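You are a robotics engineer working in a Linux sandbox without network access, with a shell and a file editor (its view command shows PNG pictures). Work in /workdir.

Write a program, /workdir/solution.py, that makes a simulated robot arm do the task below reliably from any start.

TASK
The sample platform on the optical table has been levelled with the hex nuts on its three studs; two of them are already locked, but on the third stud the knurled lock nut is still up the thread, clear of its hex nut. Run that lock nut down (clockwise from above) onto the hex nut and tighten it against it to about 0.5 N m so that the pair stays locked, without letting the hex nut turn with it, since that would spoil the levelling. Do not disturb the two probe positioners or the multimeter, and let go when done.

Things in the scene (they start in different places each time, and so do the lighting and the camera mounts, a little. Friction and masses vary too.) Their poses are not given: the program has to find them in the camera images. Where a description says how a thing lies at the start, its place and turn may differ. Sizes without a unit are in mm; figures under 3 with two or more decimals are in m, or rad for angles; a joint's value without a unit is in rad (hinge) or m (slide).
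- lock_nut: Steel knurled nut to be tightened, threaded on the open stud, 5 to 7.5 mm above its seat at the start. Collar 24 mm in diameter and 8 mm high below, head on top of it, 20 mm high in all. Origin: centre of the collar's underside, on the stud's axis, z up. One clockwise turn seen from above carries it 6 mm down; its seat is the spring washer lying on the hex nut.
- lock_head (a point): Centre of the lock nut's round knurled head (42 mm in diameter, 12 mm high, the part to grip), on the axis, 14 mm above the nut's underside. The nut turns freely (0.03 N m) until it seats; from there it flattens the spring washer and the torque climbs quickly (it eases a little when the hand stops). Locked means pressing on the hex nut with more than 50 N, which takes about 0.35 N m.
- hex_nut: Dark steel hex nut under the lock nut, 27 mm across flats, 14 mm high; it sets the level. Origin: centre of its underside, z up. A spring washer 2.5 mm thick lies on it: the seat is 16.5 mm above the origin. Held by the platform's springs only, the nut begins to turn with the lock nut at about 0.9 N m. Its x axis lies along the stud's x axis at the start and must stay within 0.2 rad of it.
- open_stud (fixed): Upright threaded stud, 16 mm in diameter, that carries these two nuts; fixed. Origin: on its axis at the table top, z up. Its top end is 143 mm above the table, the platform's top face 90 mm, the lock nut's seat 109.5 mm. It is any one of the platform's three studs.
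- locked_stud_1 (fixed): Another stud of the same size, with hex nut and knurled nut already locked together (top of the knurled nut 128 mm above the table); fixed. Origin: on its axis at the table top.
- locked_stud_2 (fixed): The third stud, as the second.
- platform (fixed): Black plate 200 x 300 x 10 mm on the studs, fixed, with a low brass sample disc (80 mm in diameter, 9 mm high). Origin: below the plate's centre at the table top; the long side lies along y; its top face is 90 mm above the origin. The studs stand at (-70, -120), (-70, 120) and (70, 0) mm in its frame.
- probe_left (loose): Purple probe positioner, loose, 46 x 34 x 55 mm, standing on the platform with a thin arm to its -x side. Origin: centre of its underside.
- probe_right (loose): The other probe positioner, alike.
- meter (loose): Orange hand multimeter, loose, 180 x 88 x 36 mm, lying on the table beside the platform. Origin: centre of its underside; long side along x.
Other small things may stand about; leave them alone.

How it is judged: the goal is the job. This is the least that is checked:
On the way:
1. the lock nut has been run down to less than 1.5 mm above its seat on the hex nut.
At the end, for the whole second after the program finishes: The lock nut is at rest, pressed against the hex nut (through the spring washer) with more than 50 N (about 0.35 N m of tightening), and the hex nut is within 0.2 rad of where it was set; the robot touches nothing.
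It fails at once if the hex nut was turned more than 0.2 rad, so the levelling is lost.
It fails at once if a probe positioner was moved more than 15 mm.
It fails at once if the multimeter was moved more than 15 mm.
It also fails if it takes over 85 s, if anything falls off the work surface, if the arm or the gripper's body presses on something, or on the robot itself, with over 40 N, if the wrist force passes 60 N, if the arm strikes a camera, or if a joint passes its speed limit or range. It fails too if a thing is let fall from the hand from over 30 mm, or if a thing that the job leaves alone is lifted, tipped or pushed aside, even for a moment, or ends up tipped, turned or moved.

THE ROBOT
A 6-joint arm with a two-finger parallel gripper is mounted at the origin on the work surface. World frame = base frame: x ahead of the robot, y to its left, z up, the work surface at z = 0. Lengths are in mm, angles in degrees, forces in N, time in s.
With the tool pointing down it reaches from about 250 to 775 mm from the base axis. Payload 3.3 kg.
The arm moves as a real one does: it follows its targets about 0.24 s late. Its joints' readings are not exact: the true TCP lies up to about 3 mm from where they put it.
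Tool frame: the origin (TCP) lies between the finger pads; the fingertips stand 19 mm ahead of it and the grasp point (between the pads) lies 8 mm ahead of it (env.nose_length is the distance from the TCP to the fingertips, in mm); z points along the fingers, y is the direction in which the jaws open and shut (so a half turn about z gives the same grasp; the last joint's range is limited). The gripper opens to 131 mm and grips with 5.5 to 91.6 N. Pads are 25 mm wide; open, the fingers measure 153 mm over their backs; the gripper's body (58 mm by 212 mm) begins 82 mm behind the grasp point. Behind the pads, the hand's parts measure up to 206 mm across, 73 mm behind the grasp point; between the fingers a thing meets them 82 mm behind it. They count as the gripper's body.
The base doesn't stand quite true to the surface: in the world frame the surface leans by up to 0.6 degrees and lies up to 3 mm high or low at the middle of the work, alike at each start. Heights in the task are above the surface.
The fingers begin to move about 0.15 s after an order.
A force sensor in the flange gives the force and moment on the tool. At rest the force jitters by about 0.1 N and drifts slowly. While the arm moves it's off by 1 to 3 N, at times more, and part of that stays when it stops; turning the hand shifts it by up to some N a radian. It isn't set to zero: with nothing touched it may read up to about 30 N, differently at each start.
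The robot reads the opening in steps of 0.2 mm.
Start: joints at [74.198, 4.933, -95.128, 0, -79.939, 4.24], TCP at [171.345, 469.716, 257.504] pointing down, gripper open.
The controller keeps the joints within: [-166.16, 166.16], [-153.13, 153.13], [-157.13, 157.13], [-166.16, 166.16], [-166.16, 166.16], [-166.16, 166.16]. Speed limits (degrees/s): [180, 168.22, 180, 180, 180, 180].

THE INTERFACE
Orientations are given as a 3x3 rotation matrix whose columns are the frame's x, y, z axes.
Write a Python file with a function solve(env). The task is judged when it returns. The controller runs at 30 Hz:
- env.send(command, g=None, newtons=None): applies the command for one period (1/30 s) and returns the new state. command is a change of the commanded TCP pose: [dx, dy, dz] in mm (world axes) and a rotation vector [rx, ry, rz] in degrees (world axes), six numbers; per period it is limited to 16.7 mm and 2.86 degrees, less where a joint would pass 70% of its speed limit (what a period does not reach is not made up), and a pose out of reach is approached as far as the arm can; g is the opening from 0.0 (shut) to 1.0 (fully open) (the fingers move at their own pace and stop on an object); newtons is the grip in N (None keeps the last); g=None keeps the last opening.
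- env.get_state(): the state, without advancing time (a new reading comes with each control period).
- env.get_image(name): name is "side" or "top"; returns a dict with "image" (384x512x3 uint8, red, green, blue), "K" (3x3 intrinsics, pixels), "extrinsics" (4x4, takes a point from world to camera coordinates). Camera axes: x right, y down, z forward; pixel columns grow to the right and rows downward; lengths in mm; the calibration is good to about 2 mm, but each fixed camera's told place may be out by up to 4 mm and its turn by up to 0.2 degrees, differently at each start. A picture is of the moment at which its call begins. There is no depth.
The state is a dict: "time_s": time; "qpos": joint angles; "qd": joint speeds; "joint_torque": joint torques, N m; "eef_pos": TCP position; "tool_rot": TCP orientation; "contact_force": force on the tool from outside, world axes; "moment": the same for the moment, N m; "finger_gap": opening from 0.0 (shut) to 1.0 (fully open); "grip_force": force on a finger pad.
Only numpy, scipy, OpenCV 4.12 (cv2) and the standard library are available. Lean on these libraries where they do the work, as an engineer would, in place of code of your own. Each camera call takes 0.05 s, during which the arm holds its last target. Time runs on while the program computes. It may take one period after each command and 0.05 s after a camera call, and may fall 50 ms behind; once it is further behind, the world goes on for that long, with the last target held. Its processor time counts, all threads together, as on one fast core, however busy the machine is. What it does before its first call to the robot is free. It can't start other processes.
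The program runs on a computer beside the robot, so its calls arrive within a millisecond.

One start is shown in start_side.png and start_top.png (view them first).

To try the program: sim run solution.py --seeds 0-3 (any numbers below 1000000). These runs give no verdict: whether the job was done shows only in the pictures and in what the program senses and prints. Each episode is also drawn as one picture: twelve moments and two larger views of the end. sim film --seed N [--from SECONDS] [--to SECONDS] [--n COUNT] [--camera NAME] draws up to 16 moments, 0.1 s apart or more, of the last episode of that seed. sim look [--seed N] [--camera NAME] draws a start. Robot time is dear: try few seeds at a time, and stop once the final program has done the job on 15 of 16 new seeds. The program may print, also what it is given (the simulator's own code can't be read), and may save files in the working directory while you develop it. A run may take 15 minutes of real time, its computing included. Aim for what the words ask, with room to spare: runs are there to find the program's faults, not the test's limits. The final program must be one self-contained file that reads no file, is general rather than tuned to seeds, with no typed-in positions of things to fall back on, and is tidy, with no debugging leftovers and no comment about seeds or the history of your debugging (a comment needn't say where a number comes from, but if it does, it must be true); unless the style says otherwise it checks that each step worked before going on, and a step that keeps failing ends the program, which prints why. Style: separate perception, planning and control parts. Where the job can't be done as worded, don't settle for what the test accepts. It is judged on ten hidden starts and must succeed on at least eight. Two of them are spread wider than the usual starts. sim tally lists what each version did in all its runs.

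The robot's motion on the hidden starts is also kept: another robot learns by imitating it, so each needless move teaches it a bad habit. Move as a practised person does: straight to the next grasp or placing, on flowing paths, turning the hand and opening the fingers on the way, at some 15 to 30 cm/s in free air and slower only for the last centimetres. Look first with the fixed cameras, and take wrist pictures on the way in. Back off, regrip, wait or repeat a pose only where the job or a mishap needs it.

View /workdir/start_side.png

View /workdir/start_top.png

```bash
cd /workdir; ls -la; sim --help; nproc
```

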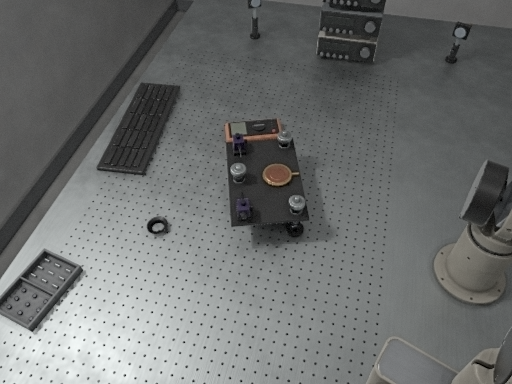

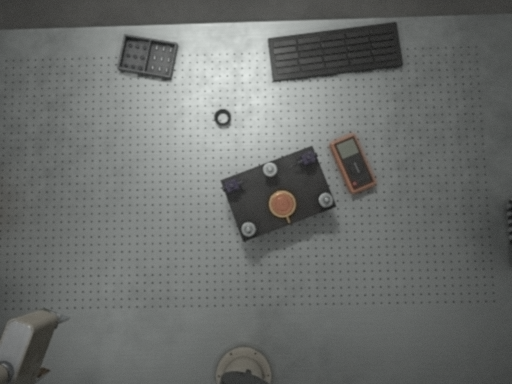

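```text
total 520
drwxr-xr-x  3 agent agent   4096 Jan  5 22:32 .
drwxr-xr-x 23 root  root    4096 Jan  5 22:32 ..
drwxr-xr-x  2 agent agent   4096 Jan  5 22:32 pics
-rw-r--r--  1 agent agent 271527 Jan  1  1970 start_side.png
-rw-r--r--  1 agent agent 243526 Jan  1  1970 start_top.png
usage: sim [-h] {run,look,film,tally} ...

positional arguments:
  {run,look,film,tally}

options:
  -h, --help            show this help message and exit
4
```

```bash
cd /workdir; sim run --help; sim look --help; sim film --help; mkdir -p data; cat > grab.py <<'E'
import numpy as np, pickle, time, os
def solve(env):
    d={'state':env.get_state()}
    for n in ('side','top'):
        d[n]=[env.get_image(n) for _ in range(4)]
    k=int(abs(d['top'][0]['extrinsics'][0,3])*1000)
    pickle.dump(d,open(f'data/g_{k}.pkl','wb'))
    np.set_printoptions(precision=3,suppress=True)
    print(k, env.nose_length)
    for n in ('side','top'):
        E=np.array(d[n][0]['extrinsics']);print(n,np.array(d[n][0]['K']).ravel(),-E[:3,:3].T@E[:3,3],E[2,:3])
E
sim run grab.py --seeds 0-7
```

```text
usage: sim run [-h] [--seeds SEEDS] [--film] program

positional arguments:
  program

options:
  -h, --help     show this help message and exit
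  --seeds SEEDS
  --film
usage: sim look [-h] [--seed SEED] [--camera CAMERA]

options:
  -h, --help       show this help message and exit
  --seed SEED
  --camera CAMERA
usage: sim film [-h] [--seed SEED] [--from START] [--to STOP] [--n N]
                [--camera CAMERA]

options:
  -h, --help       show this help message and exit
  --seed SEED
  --from START
  --to STOP
  --n N
  --camera CAMERA
seed 0: ran (1.7 s)
  peaks (forces smoothed over 0.04 s; joint_speed as a share of its limit): {'wrist_N': 0.03, 'joint_speed': 0.0}
  printed:
    65775 19.0
    side [441.754   0.    259.702   0.    441.754 187.716   0.      0.      1.   ] [342.605 660.473 987.894] [ 0.184 -0.62  -0.762]
    top [387.735   0.    252.718   0.    387.735 194.399   0.      0.      1.   ] [ 450.036  -54.576 1252.235] [ 0.09  -0.003 -0.996]
seed 1: ran (1.7 s)
  peaks (forces smoothed over 0.04 s; joint_speed as a share of its limit): {'wrist_N': 0.03, 'joint_speed': 0.0}
  printed:
    80088 19.0
    side [441.754   0.    259.702   0.    441.754 187.716   0.      0.      1.   ] [359.054 658.094 983.589] [ 0.159 -0.626 -0.763]
    top [387.735   0.    252.718   0.    387.735 194.399   0.      0.      1.   ] [ 451.972  -34.737 1235.624] [ 0.093 -0.03  -0.995]
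seed 2: ran (1.7 s)
  peaks (forces smoothed over 0.04 s; joint_speed as a share of its limit): {'wrist_N': 0.03, 'joint_speed': 0.0}
  printed:
    32474 19.0
    side [441.754   0.    259.702   0.    441.754 187.716   0.      0.      1.   ] [343.452 667.81  991.214] [ 0.184 -0.623 -0.76 ]
    top [387.735   0.    252.718   0.    387.735 194.399   0.      0.      1.   ] [ 448.043  -62.444 1234.749] [ 0.085  0.025 -0.996]
seed 3: ran (1.7 s)
  peaks (forces smoothed over 0.04 s; joint_speed as a share of its limit): {'wrist_N': 0.03, 'joint_speed': 0.0}
  printed:
    68977 19.0
    side [441.754   0.    259.702   0.    441.754 187.716   0.      0.      1.   ] [359.363 668.425 981.362] [ 0.163 -0.613 -0.773]
    top [387.735   0.    252.718   0.    387.735 194.399   0.      0.      1.   ] [ 477.479  -67.22  1267.318] [ 0.049  0.005 -0.999]
seed 4: ran (1.7 s)
  peaks (forces smoothed over 0.04 s; joint_speed as a share of its limit): {'wrist_N': 0.03, 'joint_speed': 0.0}
  printed:
    53769 19.0
    side [441.754   0.    259.702   0.    441.754 187.716   0.      0.      1.   ] [336.715 668.868 983.132] [ 0.2   -0.619 -0.759]
    top [387.735   0.    252.718   0.    387.735 194.399   0.      0.      1.   ] [ 466.858  -62.247 1259.816] [ 0.088 -0.006 -0.996]
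seed 5: ran (1.7 s)
  peaks (forces smoothed over 0.04 s; joint_speed as a share of its limit): {'wrist_N': 0.03, 'joint_speed': 0.0}
  printed:
    65202 19.0
    side [441.754   0.    259.702   0.    441.754 187.716   0.      0.      1.   ] [ 349.16   657.893 1000.768] [ 0.164 -0.613 -0.773]
    top [387.735   0.    252.718   0.    387.735 194.399   0.      0.      1.   ] [ 454.619  -54.163 1267.17 ] [ 0.079 -0.011 -0.997]
seed 6: ran (1.7 s)
  peaks (forces smoothed over 0.04 s; joint_speed as a share of its limit): {'wrist_N': 0.03, 'joint_speed': 0.0}
  printed:
    79221 19.0
    side [441.754   0.    259.702   0.    441.754 187.716   0.      0.      1.   ] [345.048 682.243 972.779] [ 0.184 -0.62  -0.762]
    top [387.735   0.    252.718   0.    387.735 194.399   0.      0.      1.   ] [ 447.486  -50.646 1232.719] [ 0.107 -0.015 -0.994]
seed 7: ran (1.7 s)
  peaks (forces smoothed over 0.04 s; joint_speed as a share of its limit): {'wrist_N': 0.03, 'joint_speed': 0.0}
  printed:
    54979 19.0
    side [441.754   0.    259.702   0.    441.754 187.716   0.      0.      1.   ] [336.511 654.007 979.798] [ 0.181 -0.609 -0.772]
    top [387.735   0.    252.718   0.    387.735 194.399   0.      0.      1.   ] [ 438.702  -54.186 1242.99 ] [ 0.105  0.012 -0.994]
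8 run
```

```bash
cd /workdir; i=0; for k in 65775 80088 32474 68977 53769 65202 79221 54979; do mv data/g_$k.pkl data/s$i.pkl; i=$((i+1)); done; ls pics
cat > v.py <<'E'
import pickle,cv2,numpy as np
for cam in('side','top'):
    T=[]
    for i in range(8):
        d=pickle.load(open(f'data/s{i}.pkl','rb'));v=d[cam][0]
        p=np.array(v['K'])@(np.array(v['extrinsics'])@[520,-80,90,1])[:3];u,w=(p[:2]/p[2]).astype(int)
        T.append(cv2.resize(v['image'][w-85:w+85,u-85:u+85,::-1],None,fx=3,fy=3,interpolation=cv2.INTER_CUBIC))
        print(np.std(d[cam][0]['image'].astype(float)-d[cam][1]['image']))
    cv2.imwrite(f'{cam}.png',np.vstack([np.hstack(T[:4]),np.hstack(T[4:])]))
print(d['state'])
E
python3 v.py
```

View /workdir/side.png

View /workdir/top.png

```text
1.8687868811990505
2.135546944293415
2.240159002691598
2.1863849402848503
2.1714881548454343
2.0679647925446742
2.3526747035210134
2.5971880341825107
2.7067732912074094
2.6840429316092416
2.580663427312081
2.476665926312141
2.218089141400891
2.8670388915013785
2.6168186857279383
2.1542394020095803
{'time_s': 0.0, 'qpos': array([ 7.41975945e+01,  4.95606715e+00, -9.51563214e+01,  5.39180949e-03,
       -7.99388592e+01,  4.23944040e+00]), 'qd': array([-0.08143208,  0.00930404,  0.02314808, -0.0134838 ,  0.08737107,
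       -0.0968123 ]), 'joint_torque': array([  0.1760058 , -22.26890551,  19.06735591,  -0.87887911,
        -0.03540545,  -0.05739054]), 'eef_pos': array([171.26221433, 469.52054847, 257.07207805]), 'tool_rot': array([[ 3.42721690e-01,  9.39436923e-01, -3.32730570e-04],
       [ 9.39436552e-01, -3.42721850e-01, -8.35404396e-04],
       [-8.98843772e-04, -2.62680536e-05, -9.99999596e-01]]), 'contact_force': array([  3.0038476 , -10.03051193,   1.10734565]), 'moment': array([-0.21214476, -0.0654023 ,  0.00631377]), 'grip_force': 0.0, 'finger_gap': 1.0007165726482696}
```

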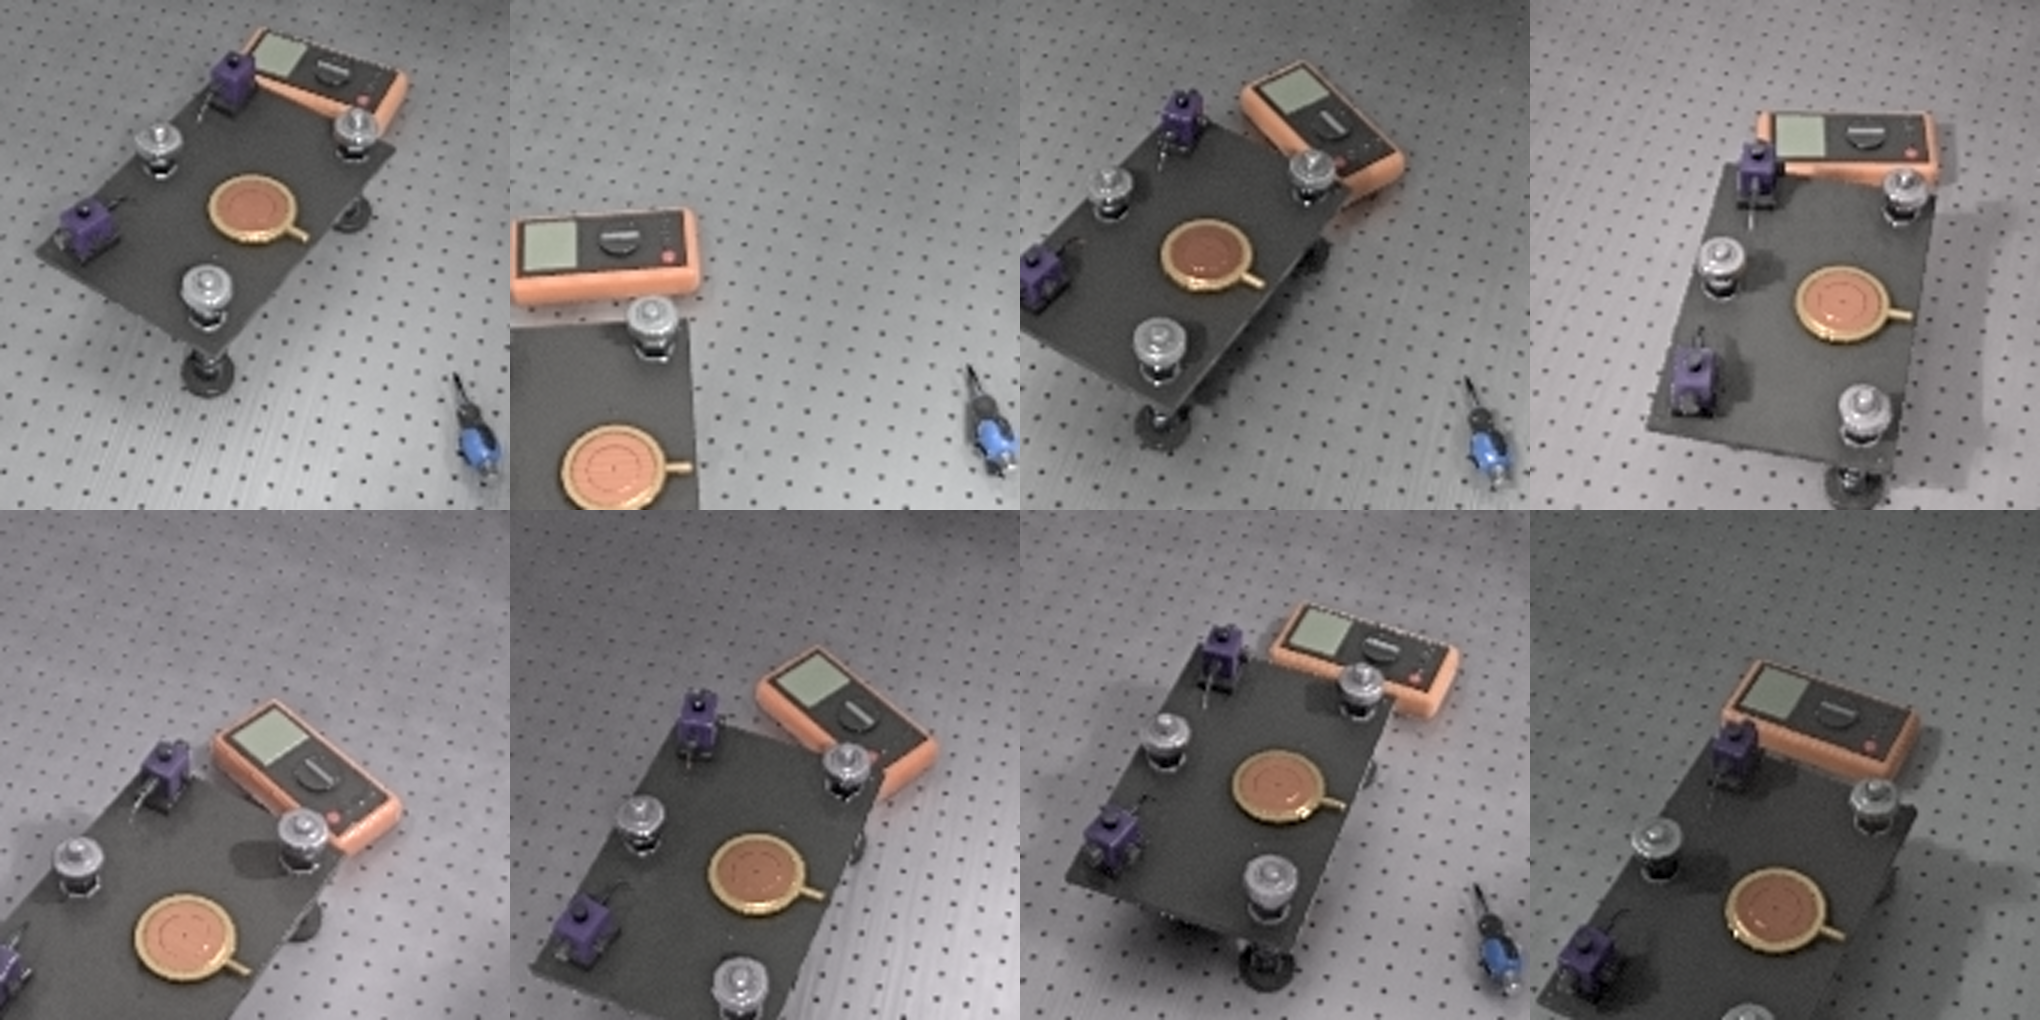

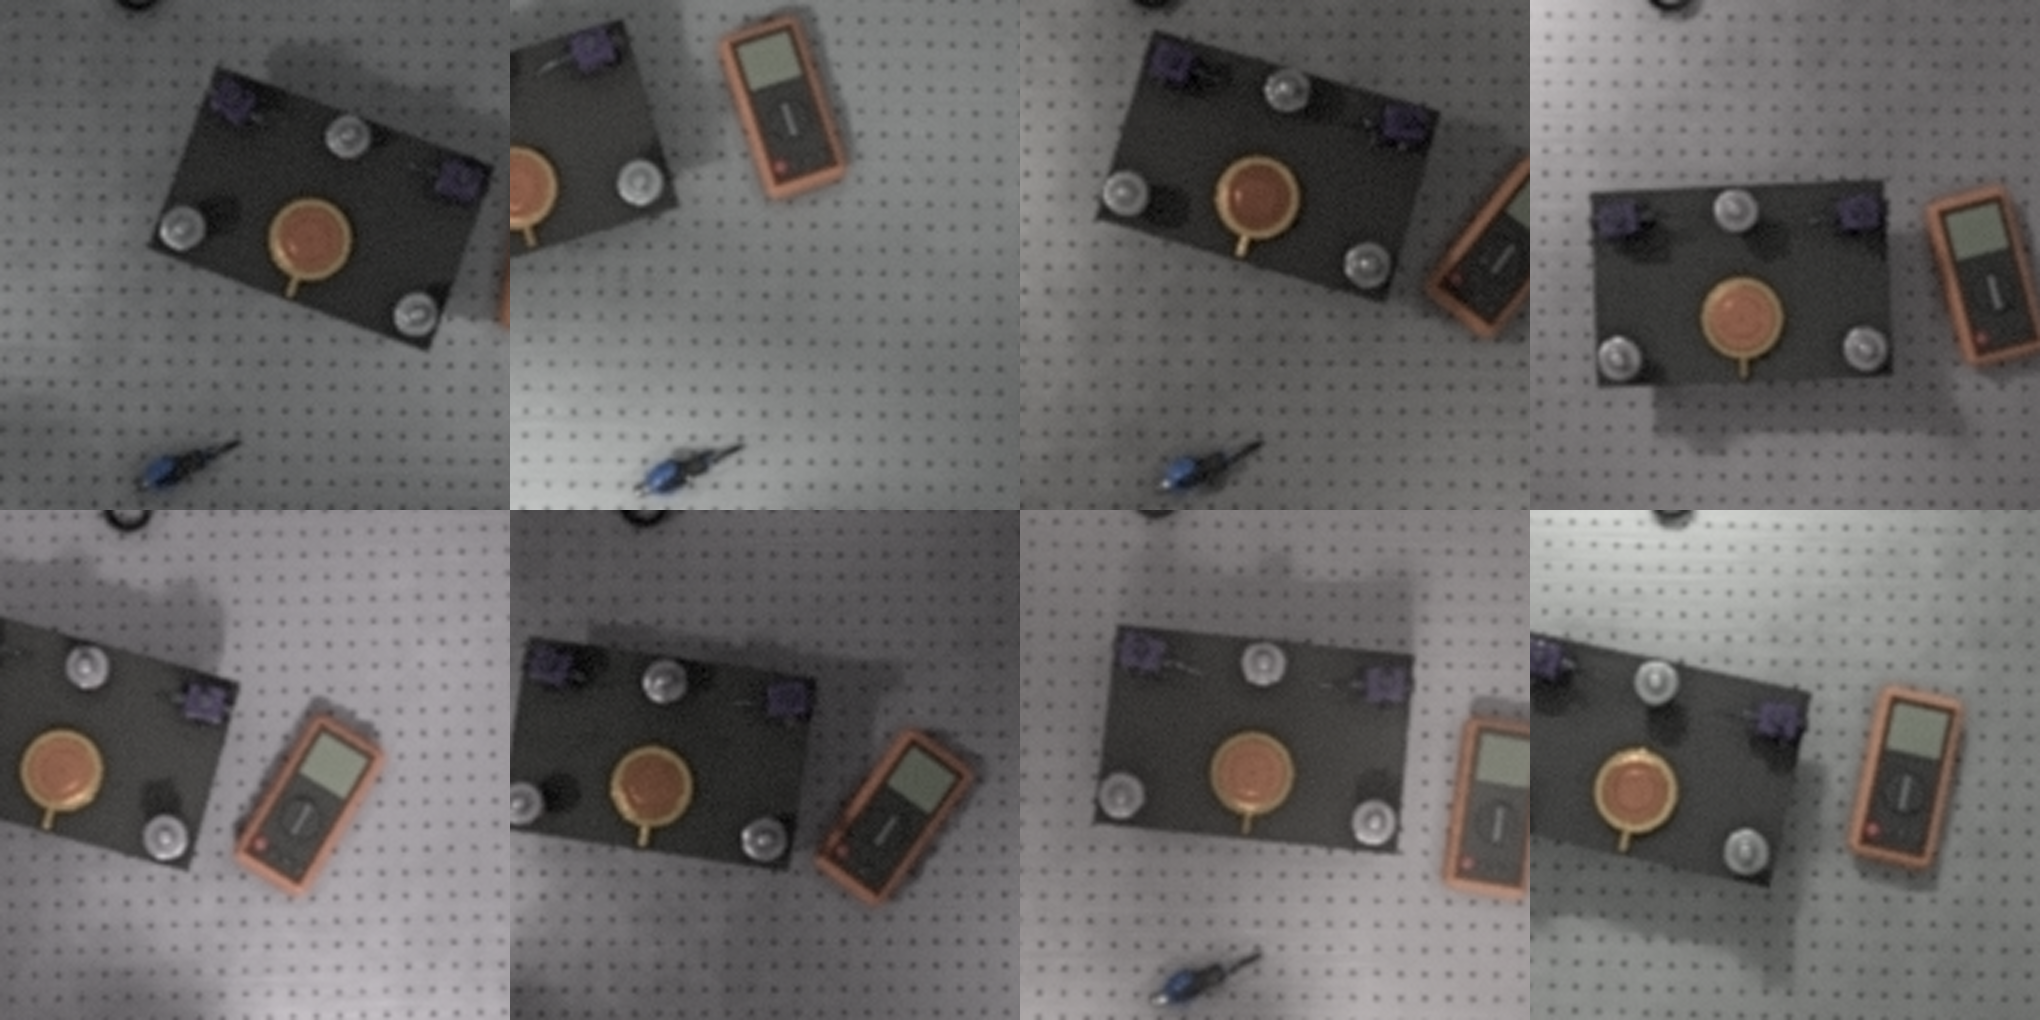

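```bash
cd /workdir; ls . data; cat > p0.py <<'E'
import pickle,cv2,numpy as np,time,itertools
from scipy import ndimage as ndi
STUDS=np.array([[-70,-120],[-70,120],[70,0.]])
class View:
    def __init__(s,shots):
        s.rgb=np.mean([x['image'] for x in shots],0).astype(np.float32)
        s.E=np.array(shots[0]['extrinsics']);s.P=np.array(shots[0]['K'])@s.E[:3]
        s.gray=s.rgb.mean(2)
    def project(s,p):
        q=p@s.P[:,:3].T+s.P[:,3];return q[...,:2]/q[...,2:]
    def sample(s,img,p):
        uv=s.project(p).astype(np.float32);return cv2.remap(img,uv[...,0],uv[...,1],cv2.INTER_LINEAR,borderMode=cv2.BORDER_REPLICATE)
def rot(a): return np.array([[np.cos(a),-np.sin(a)],[np.sin(a),np.cos(a)]])
def coarse(top):
    c=5.
    xs=np.arange(50,1000,c);ys=np.arange(-650,650,c)
    X,Y=np.meshgrid(xs,ys,indexing='ij')
    pl=top.sample(np.log(top.gray+5),np.stack([X,Y,0*X+110],-1))
    g=np.arange(-200,201,c);G=np.stack(np.meshgrid(g,g,indexing='ij'),-1)
    best=[]
    for a in np.radians(np.arange(-180,180,5)):
        L=G@rot(a)
        out=np.maximum(abs(L[...,0])-100,abs(L[...,1])-150)
        d=np.min(np.linalg.norm(L[:,:,None]-STUDS,axis=-1),-1)
        head=d<18;plate=(out<-4)&(d>26);ring=(out>4)&(out<20)
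        T=(head/head.sum()+ring/ring.sum()-2*plate/plate.sum()).astype(np.float32)
        r=cv2.matchTemplate(pl,T,cv2.TM_CCORR);i,j=np.unravel_index(r.argmax(),r.shape)
        best.append((r.max(),xs[i]+200,ys[j]+200,a))
    return max(best)
if __name__=='__main__':
  rows=[]
  for i in range(8):
    d=pickle.load(open(f'data/s{i}.pkl','rb'));top=View(d['top']);side=View(d['side'])
    t=time.process_time();s,x,y,a=coarse(top);print(s,x,y,np.degrees(a),time.process_time()-t)
    T=[]
    for v in (side,top):
      for p in STUDS@rot(a).T+[x,y]:
        u,w=np.round(v.project(np.r_[p,120])).astype(int)
        T.append(cv2.resize(v.rgb[w-16:w+16,u-16:u+16,::-1]*1.2,None,fx=8,fy=8,interpolation=cv2.INTER_CUBIC))
    rows.append(np.vstack(T))
  cv2.imwrite('z.png',np.hstack(rows))
E
python3 p0.py
```

View /workdir/z.png

```text
.:
data
grab.py
pics
side.png
start_side.png
start_top.png
top.png
v.py

data:
s0.pkl
s1.pkl
s2.pkl
s3.pkl
s4.pkl
s5.pkl
s6.pkl
s7.pkl
1.4243213 570.0 -140.0 -20.0 0.1675144649999999
1.0933249 615.0 180.0 20.0 0.10481172999999999
1.3507986 610.0 -65.0 -14.999999999999998 0.10703628099999984
1.2153249 495.0 -30.0 5.0 0.10835412100000008
1.1265694 555.0 110.0 -14.999999999999998 0.10959632200000002
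1.2823565 535.0 35.0 -10.0 0.11048640200000004
1.2287089 545.0 -55.0 -5.0 0.11080893299999994
1.1401255 530.0 65.0 -10.0 0.10939171200000009
[ WARN:0@1.228] global loadsave.cpp:1063 imwrite_ Unsupported depth image for selected encoder is fallbacked to CV_8U.
```

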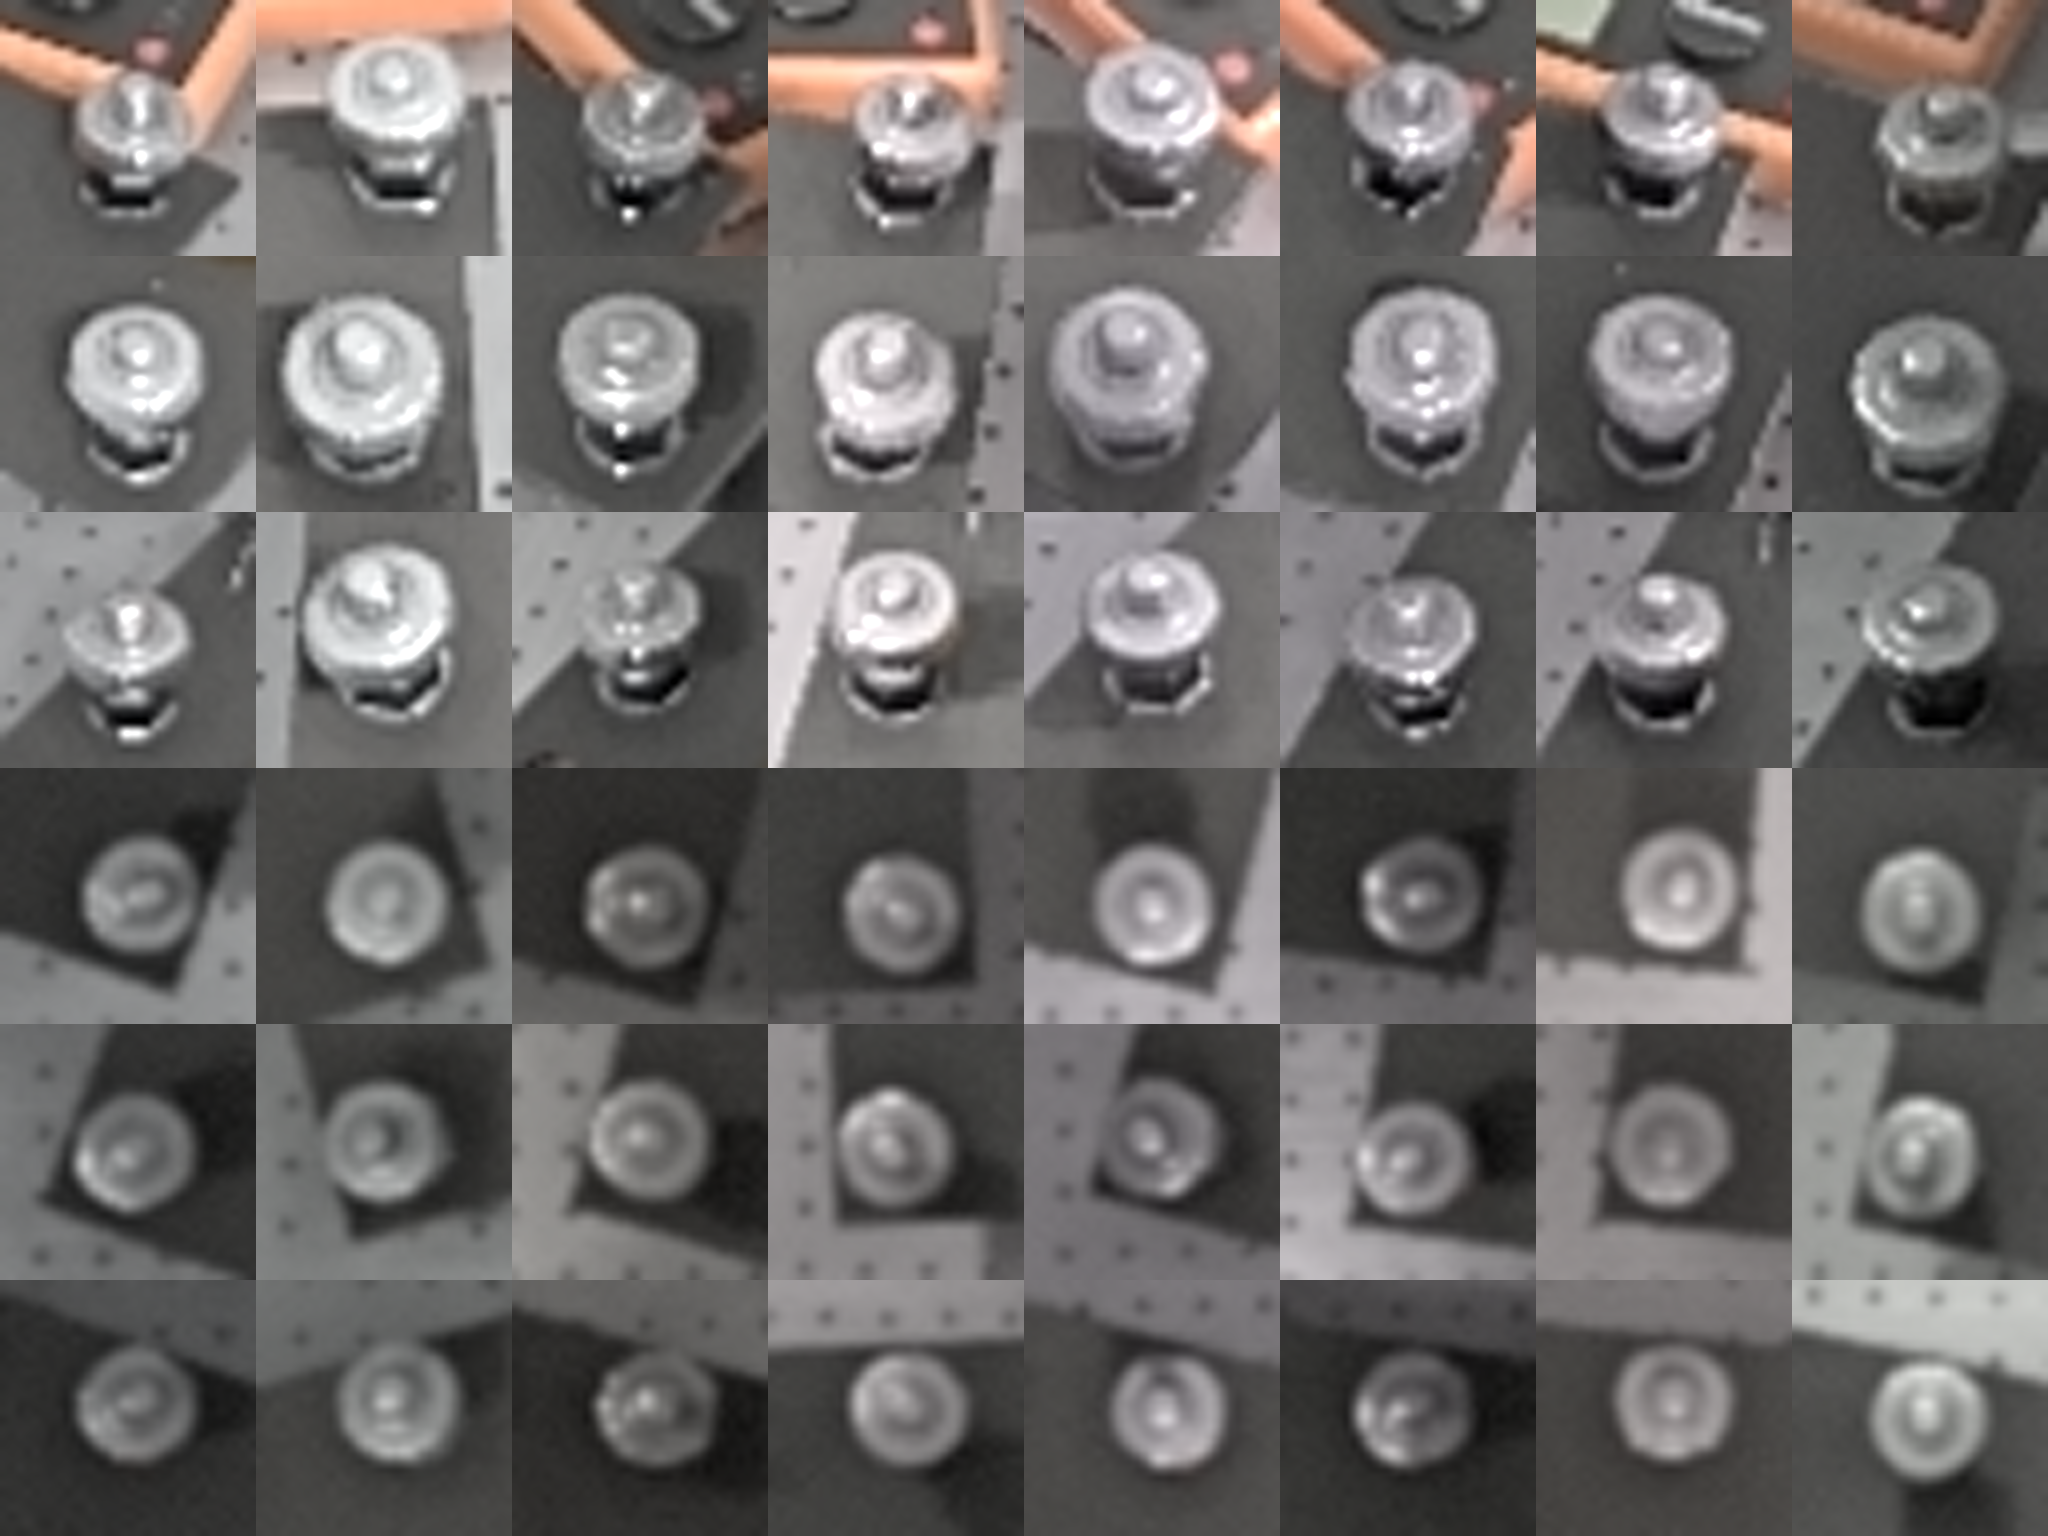

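```bash
cd /workdir; cat > p1.py <<'E'
from p0 import *
import sys,glob
from scipy.optimize import least_squares
def outline(v,xy,top=128,R=21,H=12):
    eye=-v.E[:3,:3].T@v.E[:3,3]
    a=np.linspace(0,2*np.pi,48,endpoint=False);n=np.stack([np.cos(a),np.sin(a),0*a],1)
    p=np.r_[xy,top]+R*n
    near=np.einsum('ij,ij->i',eye-p,n)>0
    p[near,2]-=H
    t=v.project(p+np.cross([0,0,1],n))-v.project(p)
    m=np.stack([t[:,1],-t[:,0]],1);m/=np.linalg.norm(m,axis=1)[:,None]
    m*=np.sign(np.einsum('ij,ij->i',m,v.project(p+n)-v.project(p)))[:,None]
    return p,m
def fit(v,xy,span=14,step=.5):
    p,m=outline(v,xy)
    g=np.arange(-span,span+.01,step);D=np.stack(np.meshgrid(g,g,[0],indexing='ij'),-1).reshape(-1,1,3)
    uv=v.project(p+D).astype(np.float32);L=np.log(v.rgb+10)
    def s(k):
        q=(uv+k*m).astype(np.float32);return cv2.remap(L,q[...,0],q[...,1],cv2.INTER_CUBIC)
    d=s(-.8)-s(.8)
    b=d.mean(-1);c=d.std(-1)
    e=np.hypot(np.where(b>0,b,.5*b),2*c)
    sc=np.tanh(e/.4).mean(1);k=sc.argmax()
    return xy+D[k,0,:2],sc[k]
def rigid(P):
    A=STUDS-STUDS.mean(0);B=P-P.mean(0);a=np.arctan2((A[:,0]*B[:,1]-A[:,1]*B[:,0]).sum(),(A*B).sum())
    return A@rot(a).T+P.mean(0),a,np.sqrt((B*B).sum()/(A*A).sum())
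np.set_printoptions(precision=2,suppress=True,linewidth=200)
if __name__=='__main__':
  rows=[]
  for i in range(8):
    d=pickle.load(open(f'data/s{i}.pkl','rb'));top=View(d['top']);side=View(d['side'])
    s,x,y,a=coarse(top);P=STUDS@rot(a).T+[x,y]
    ft=[fit(top,p) for p in P];Pt=np.array([f[0] for f in ft]);Q,a,sc=rigid(Pt)
    fs=[fit(side,p,20) for p in Q];Ps=np.array([f[0] for f in fs])
    print(i,'top res',(Pt-Q).ravel(),round(sc,4),'side-top',(Ps-Q).ravel(),np.array([f[1] for f in ft+fs]))
    T=[]
    for v,PP in ((side,Ps),(top,Pt)):
      for p in PP:
        u,w=np.round(v.project(np.r_[p,120])).astype(int)
        im=np.clip(cv2.resize(v.rgb[w-16:w+16,u-16:u+16,::-1]*1.2,None,fx=8,fy=8,interpolation=cv2.INTER_CUBIC),0,255).astype(np.uint8)
        for q in (v.project(outline(v,p)[0])-[u-16,w-16]+.5)*8-.5: cv2.circle(im,tuple(np.round(q).astype(int).tolist()),1,(0,255,0),-1)
        T.append(im)
    rows.append(np.vstack(T))
  cv2.imwrite('z.png',np.hstack(rows))
E
python3 p1.py
```

View /workdir/z.png

```text
0 top res [-0.06  0.01 -0.14  0.18  0.2  -0.19] 1.0012 side-top [ 0.   2.   0.5 -4.  -1.   3. ] [0.91 0.93 0.9  0.69 0.87 0.56]
1 top res [-0.08  1.21  0.6  -0.99 -0.52 -0.21] 0.9915 side-top [ 1.5 -8.   1.  -1.5  0.5 -4.5] [0.93 0.83 0.8  0.63 0.77 0.8 ]
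2 top res [-0.15 -0.86  0.32  0.84 -0.17  0.01] 1.0045 side-top [ 1.5 -0.5  3.  -4.5 -1.5  2. ] [0.94 0.89 0.84 0.73 0.92 0.55]
3 top res [-0.29 -0.26  0.32 -0.26 -0.03  0.52] 0.9999 side-top [ -0.5 -10.5   2.    1.5   3.5  -5. ] [0.93 0.86 0.91 0.65 0.74 0.66]
4 top res [ 0.25  1.07  0.06 -1.73 -0.31  0.66] 0.9905 side-top [ 5.  -5.5  4.5 -1.   2.  -1. ] [0.92 0.73 0.91 0.66 0.73 0.5 ]
5 top res [-0.07  0.09  0.07 -0.26  0.    0.17] 0.999 side-top [ 0.5 -0.5  0.  -5.  -1.5  0.5] [0.93 0.81 0.94 0.67 0.9  0.6 ]
6 top res [0. 0. 0. 0. 0. 0.] 1.0 side-top [ 0.5  0.   2.  -3.5  2.5 -0.5] [0.88 0.85 0.88 0.79 0.9  0.68]
7 top res [-0.56 -0.39  0.33 -0.32  0.22  0.71] 1.001 side-top [-2.   4.  -0.5  3.   4.  -9. ] [0.92 0.74 0.88 0.59 0.83 0.57]
```

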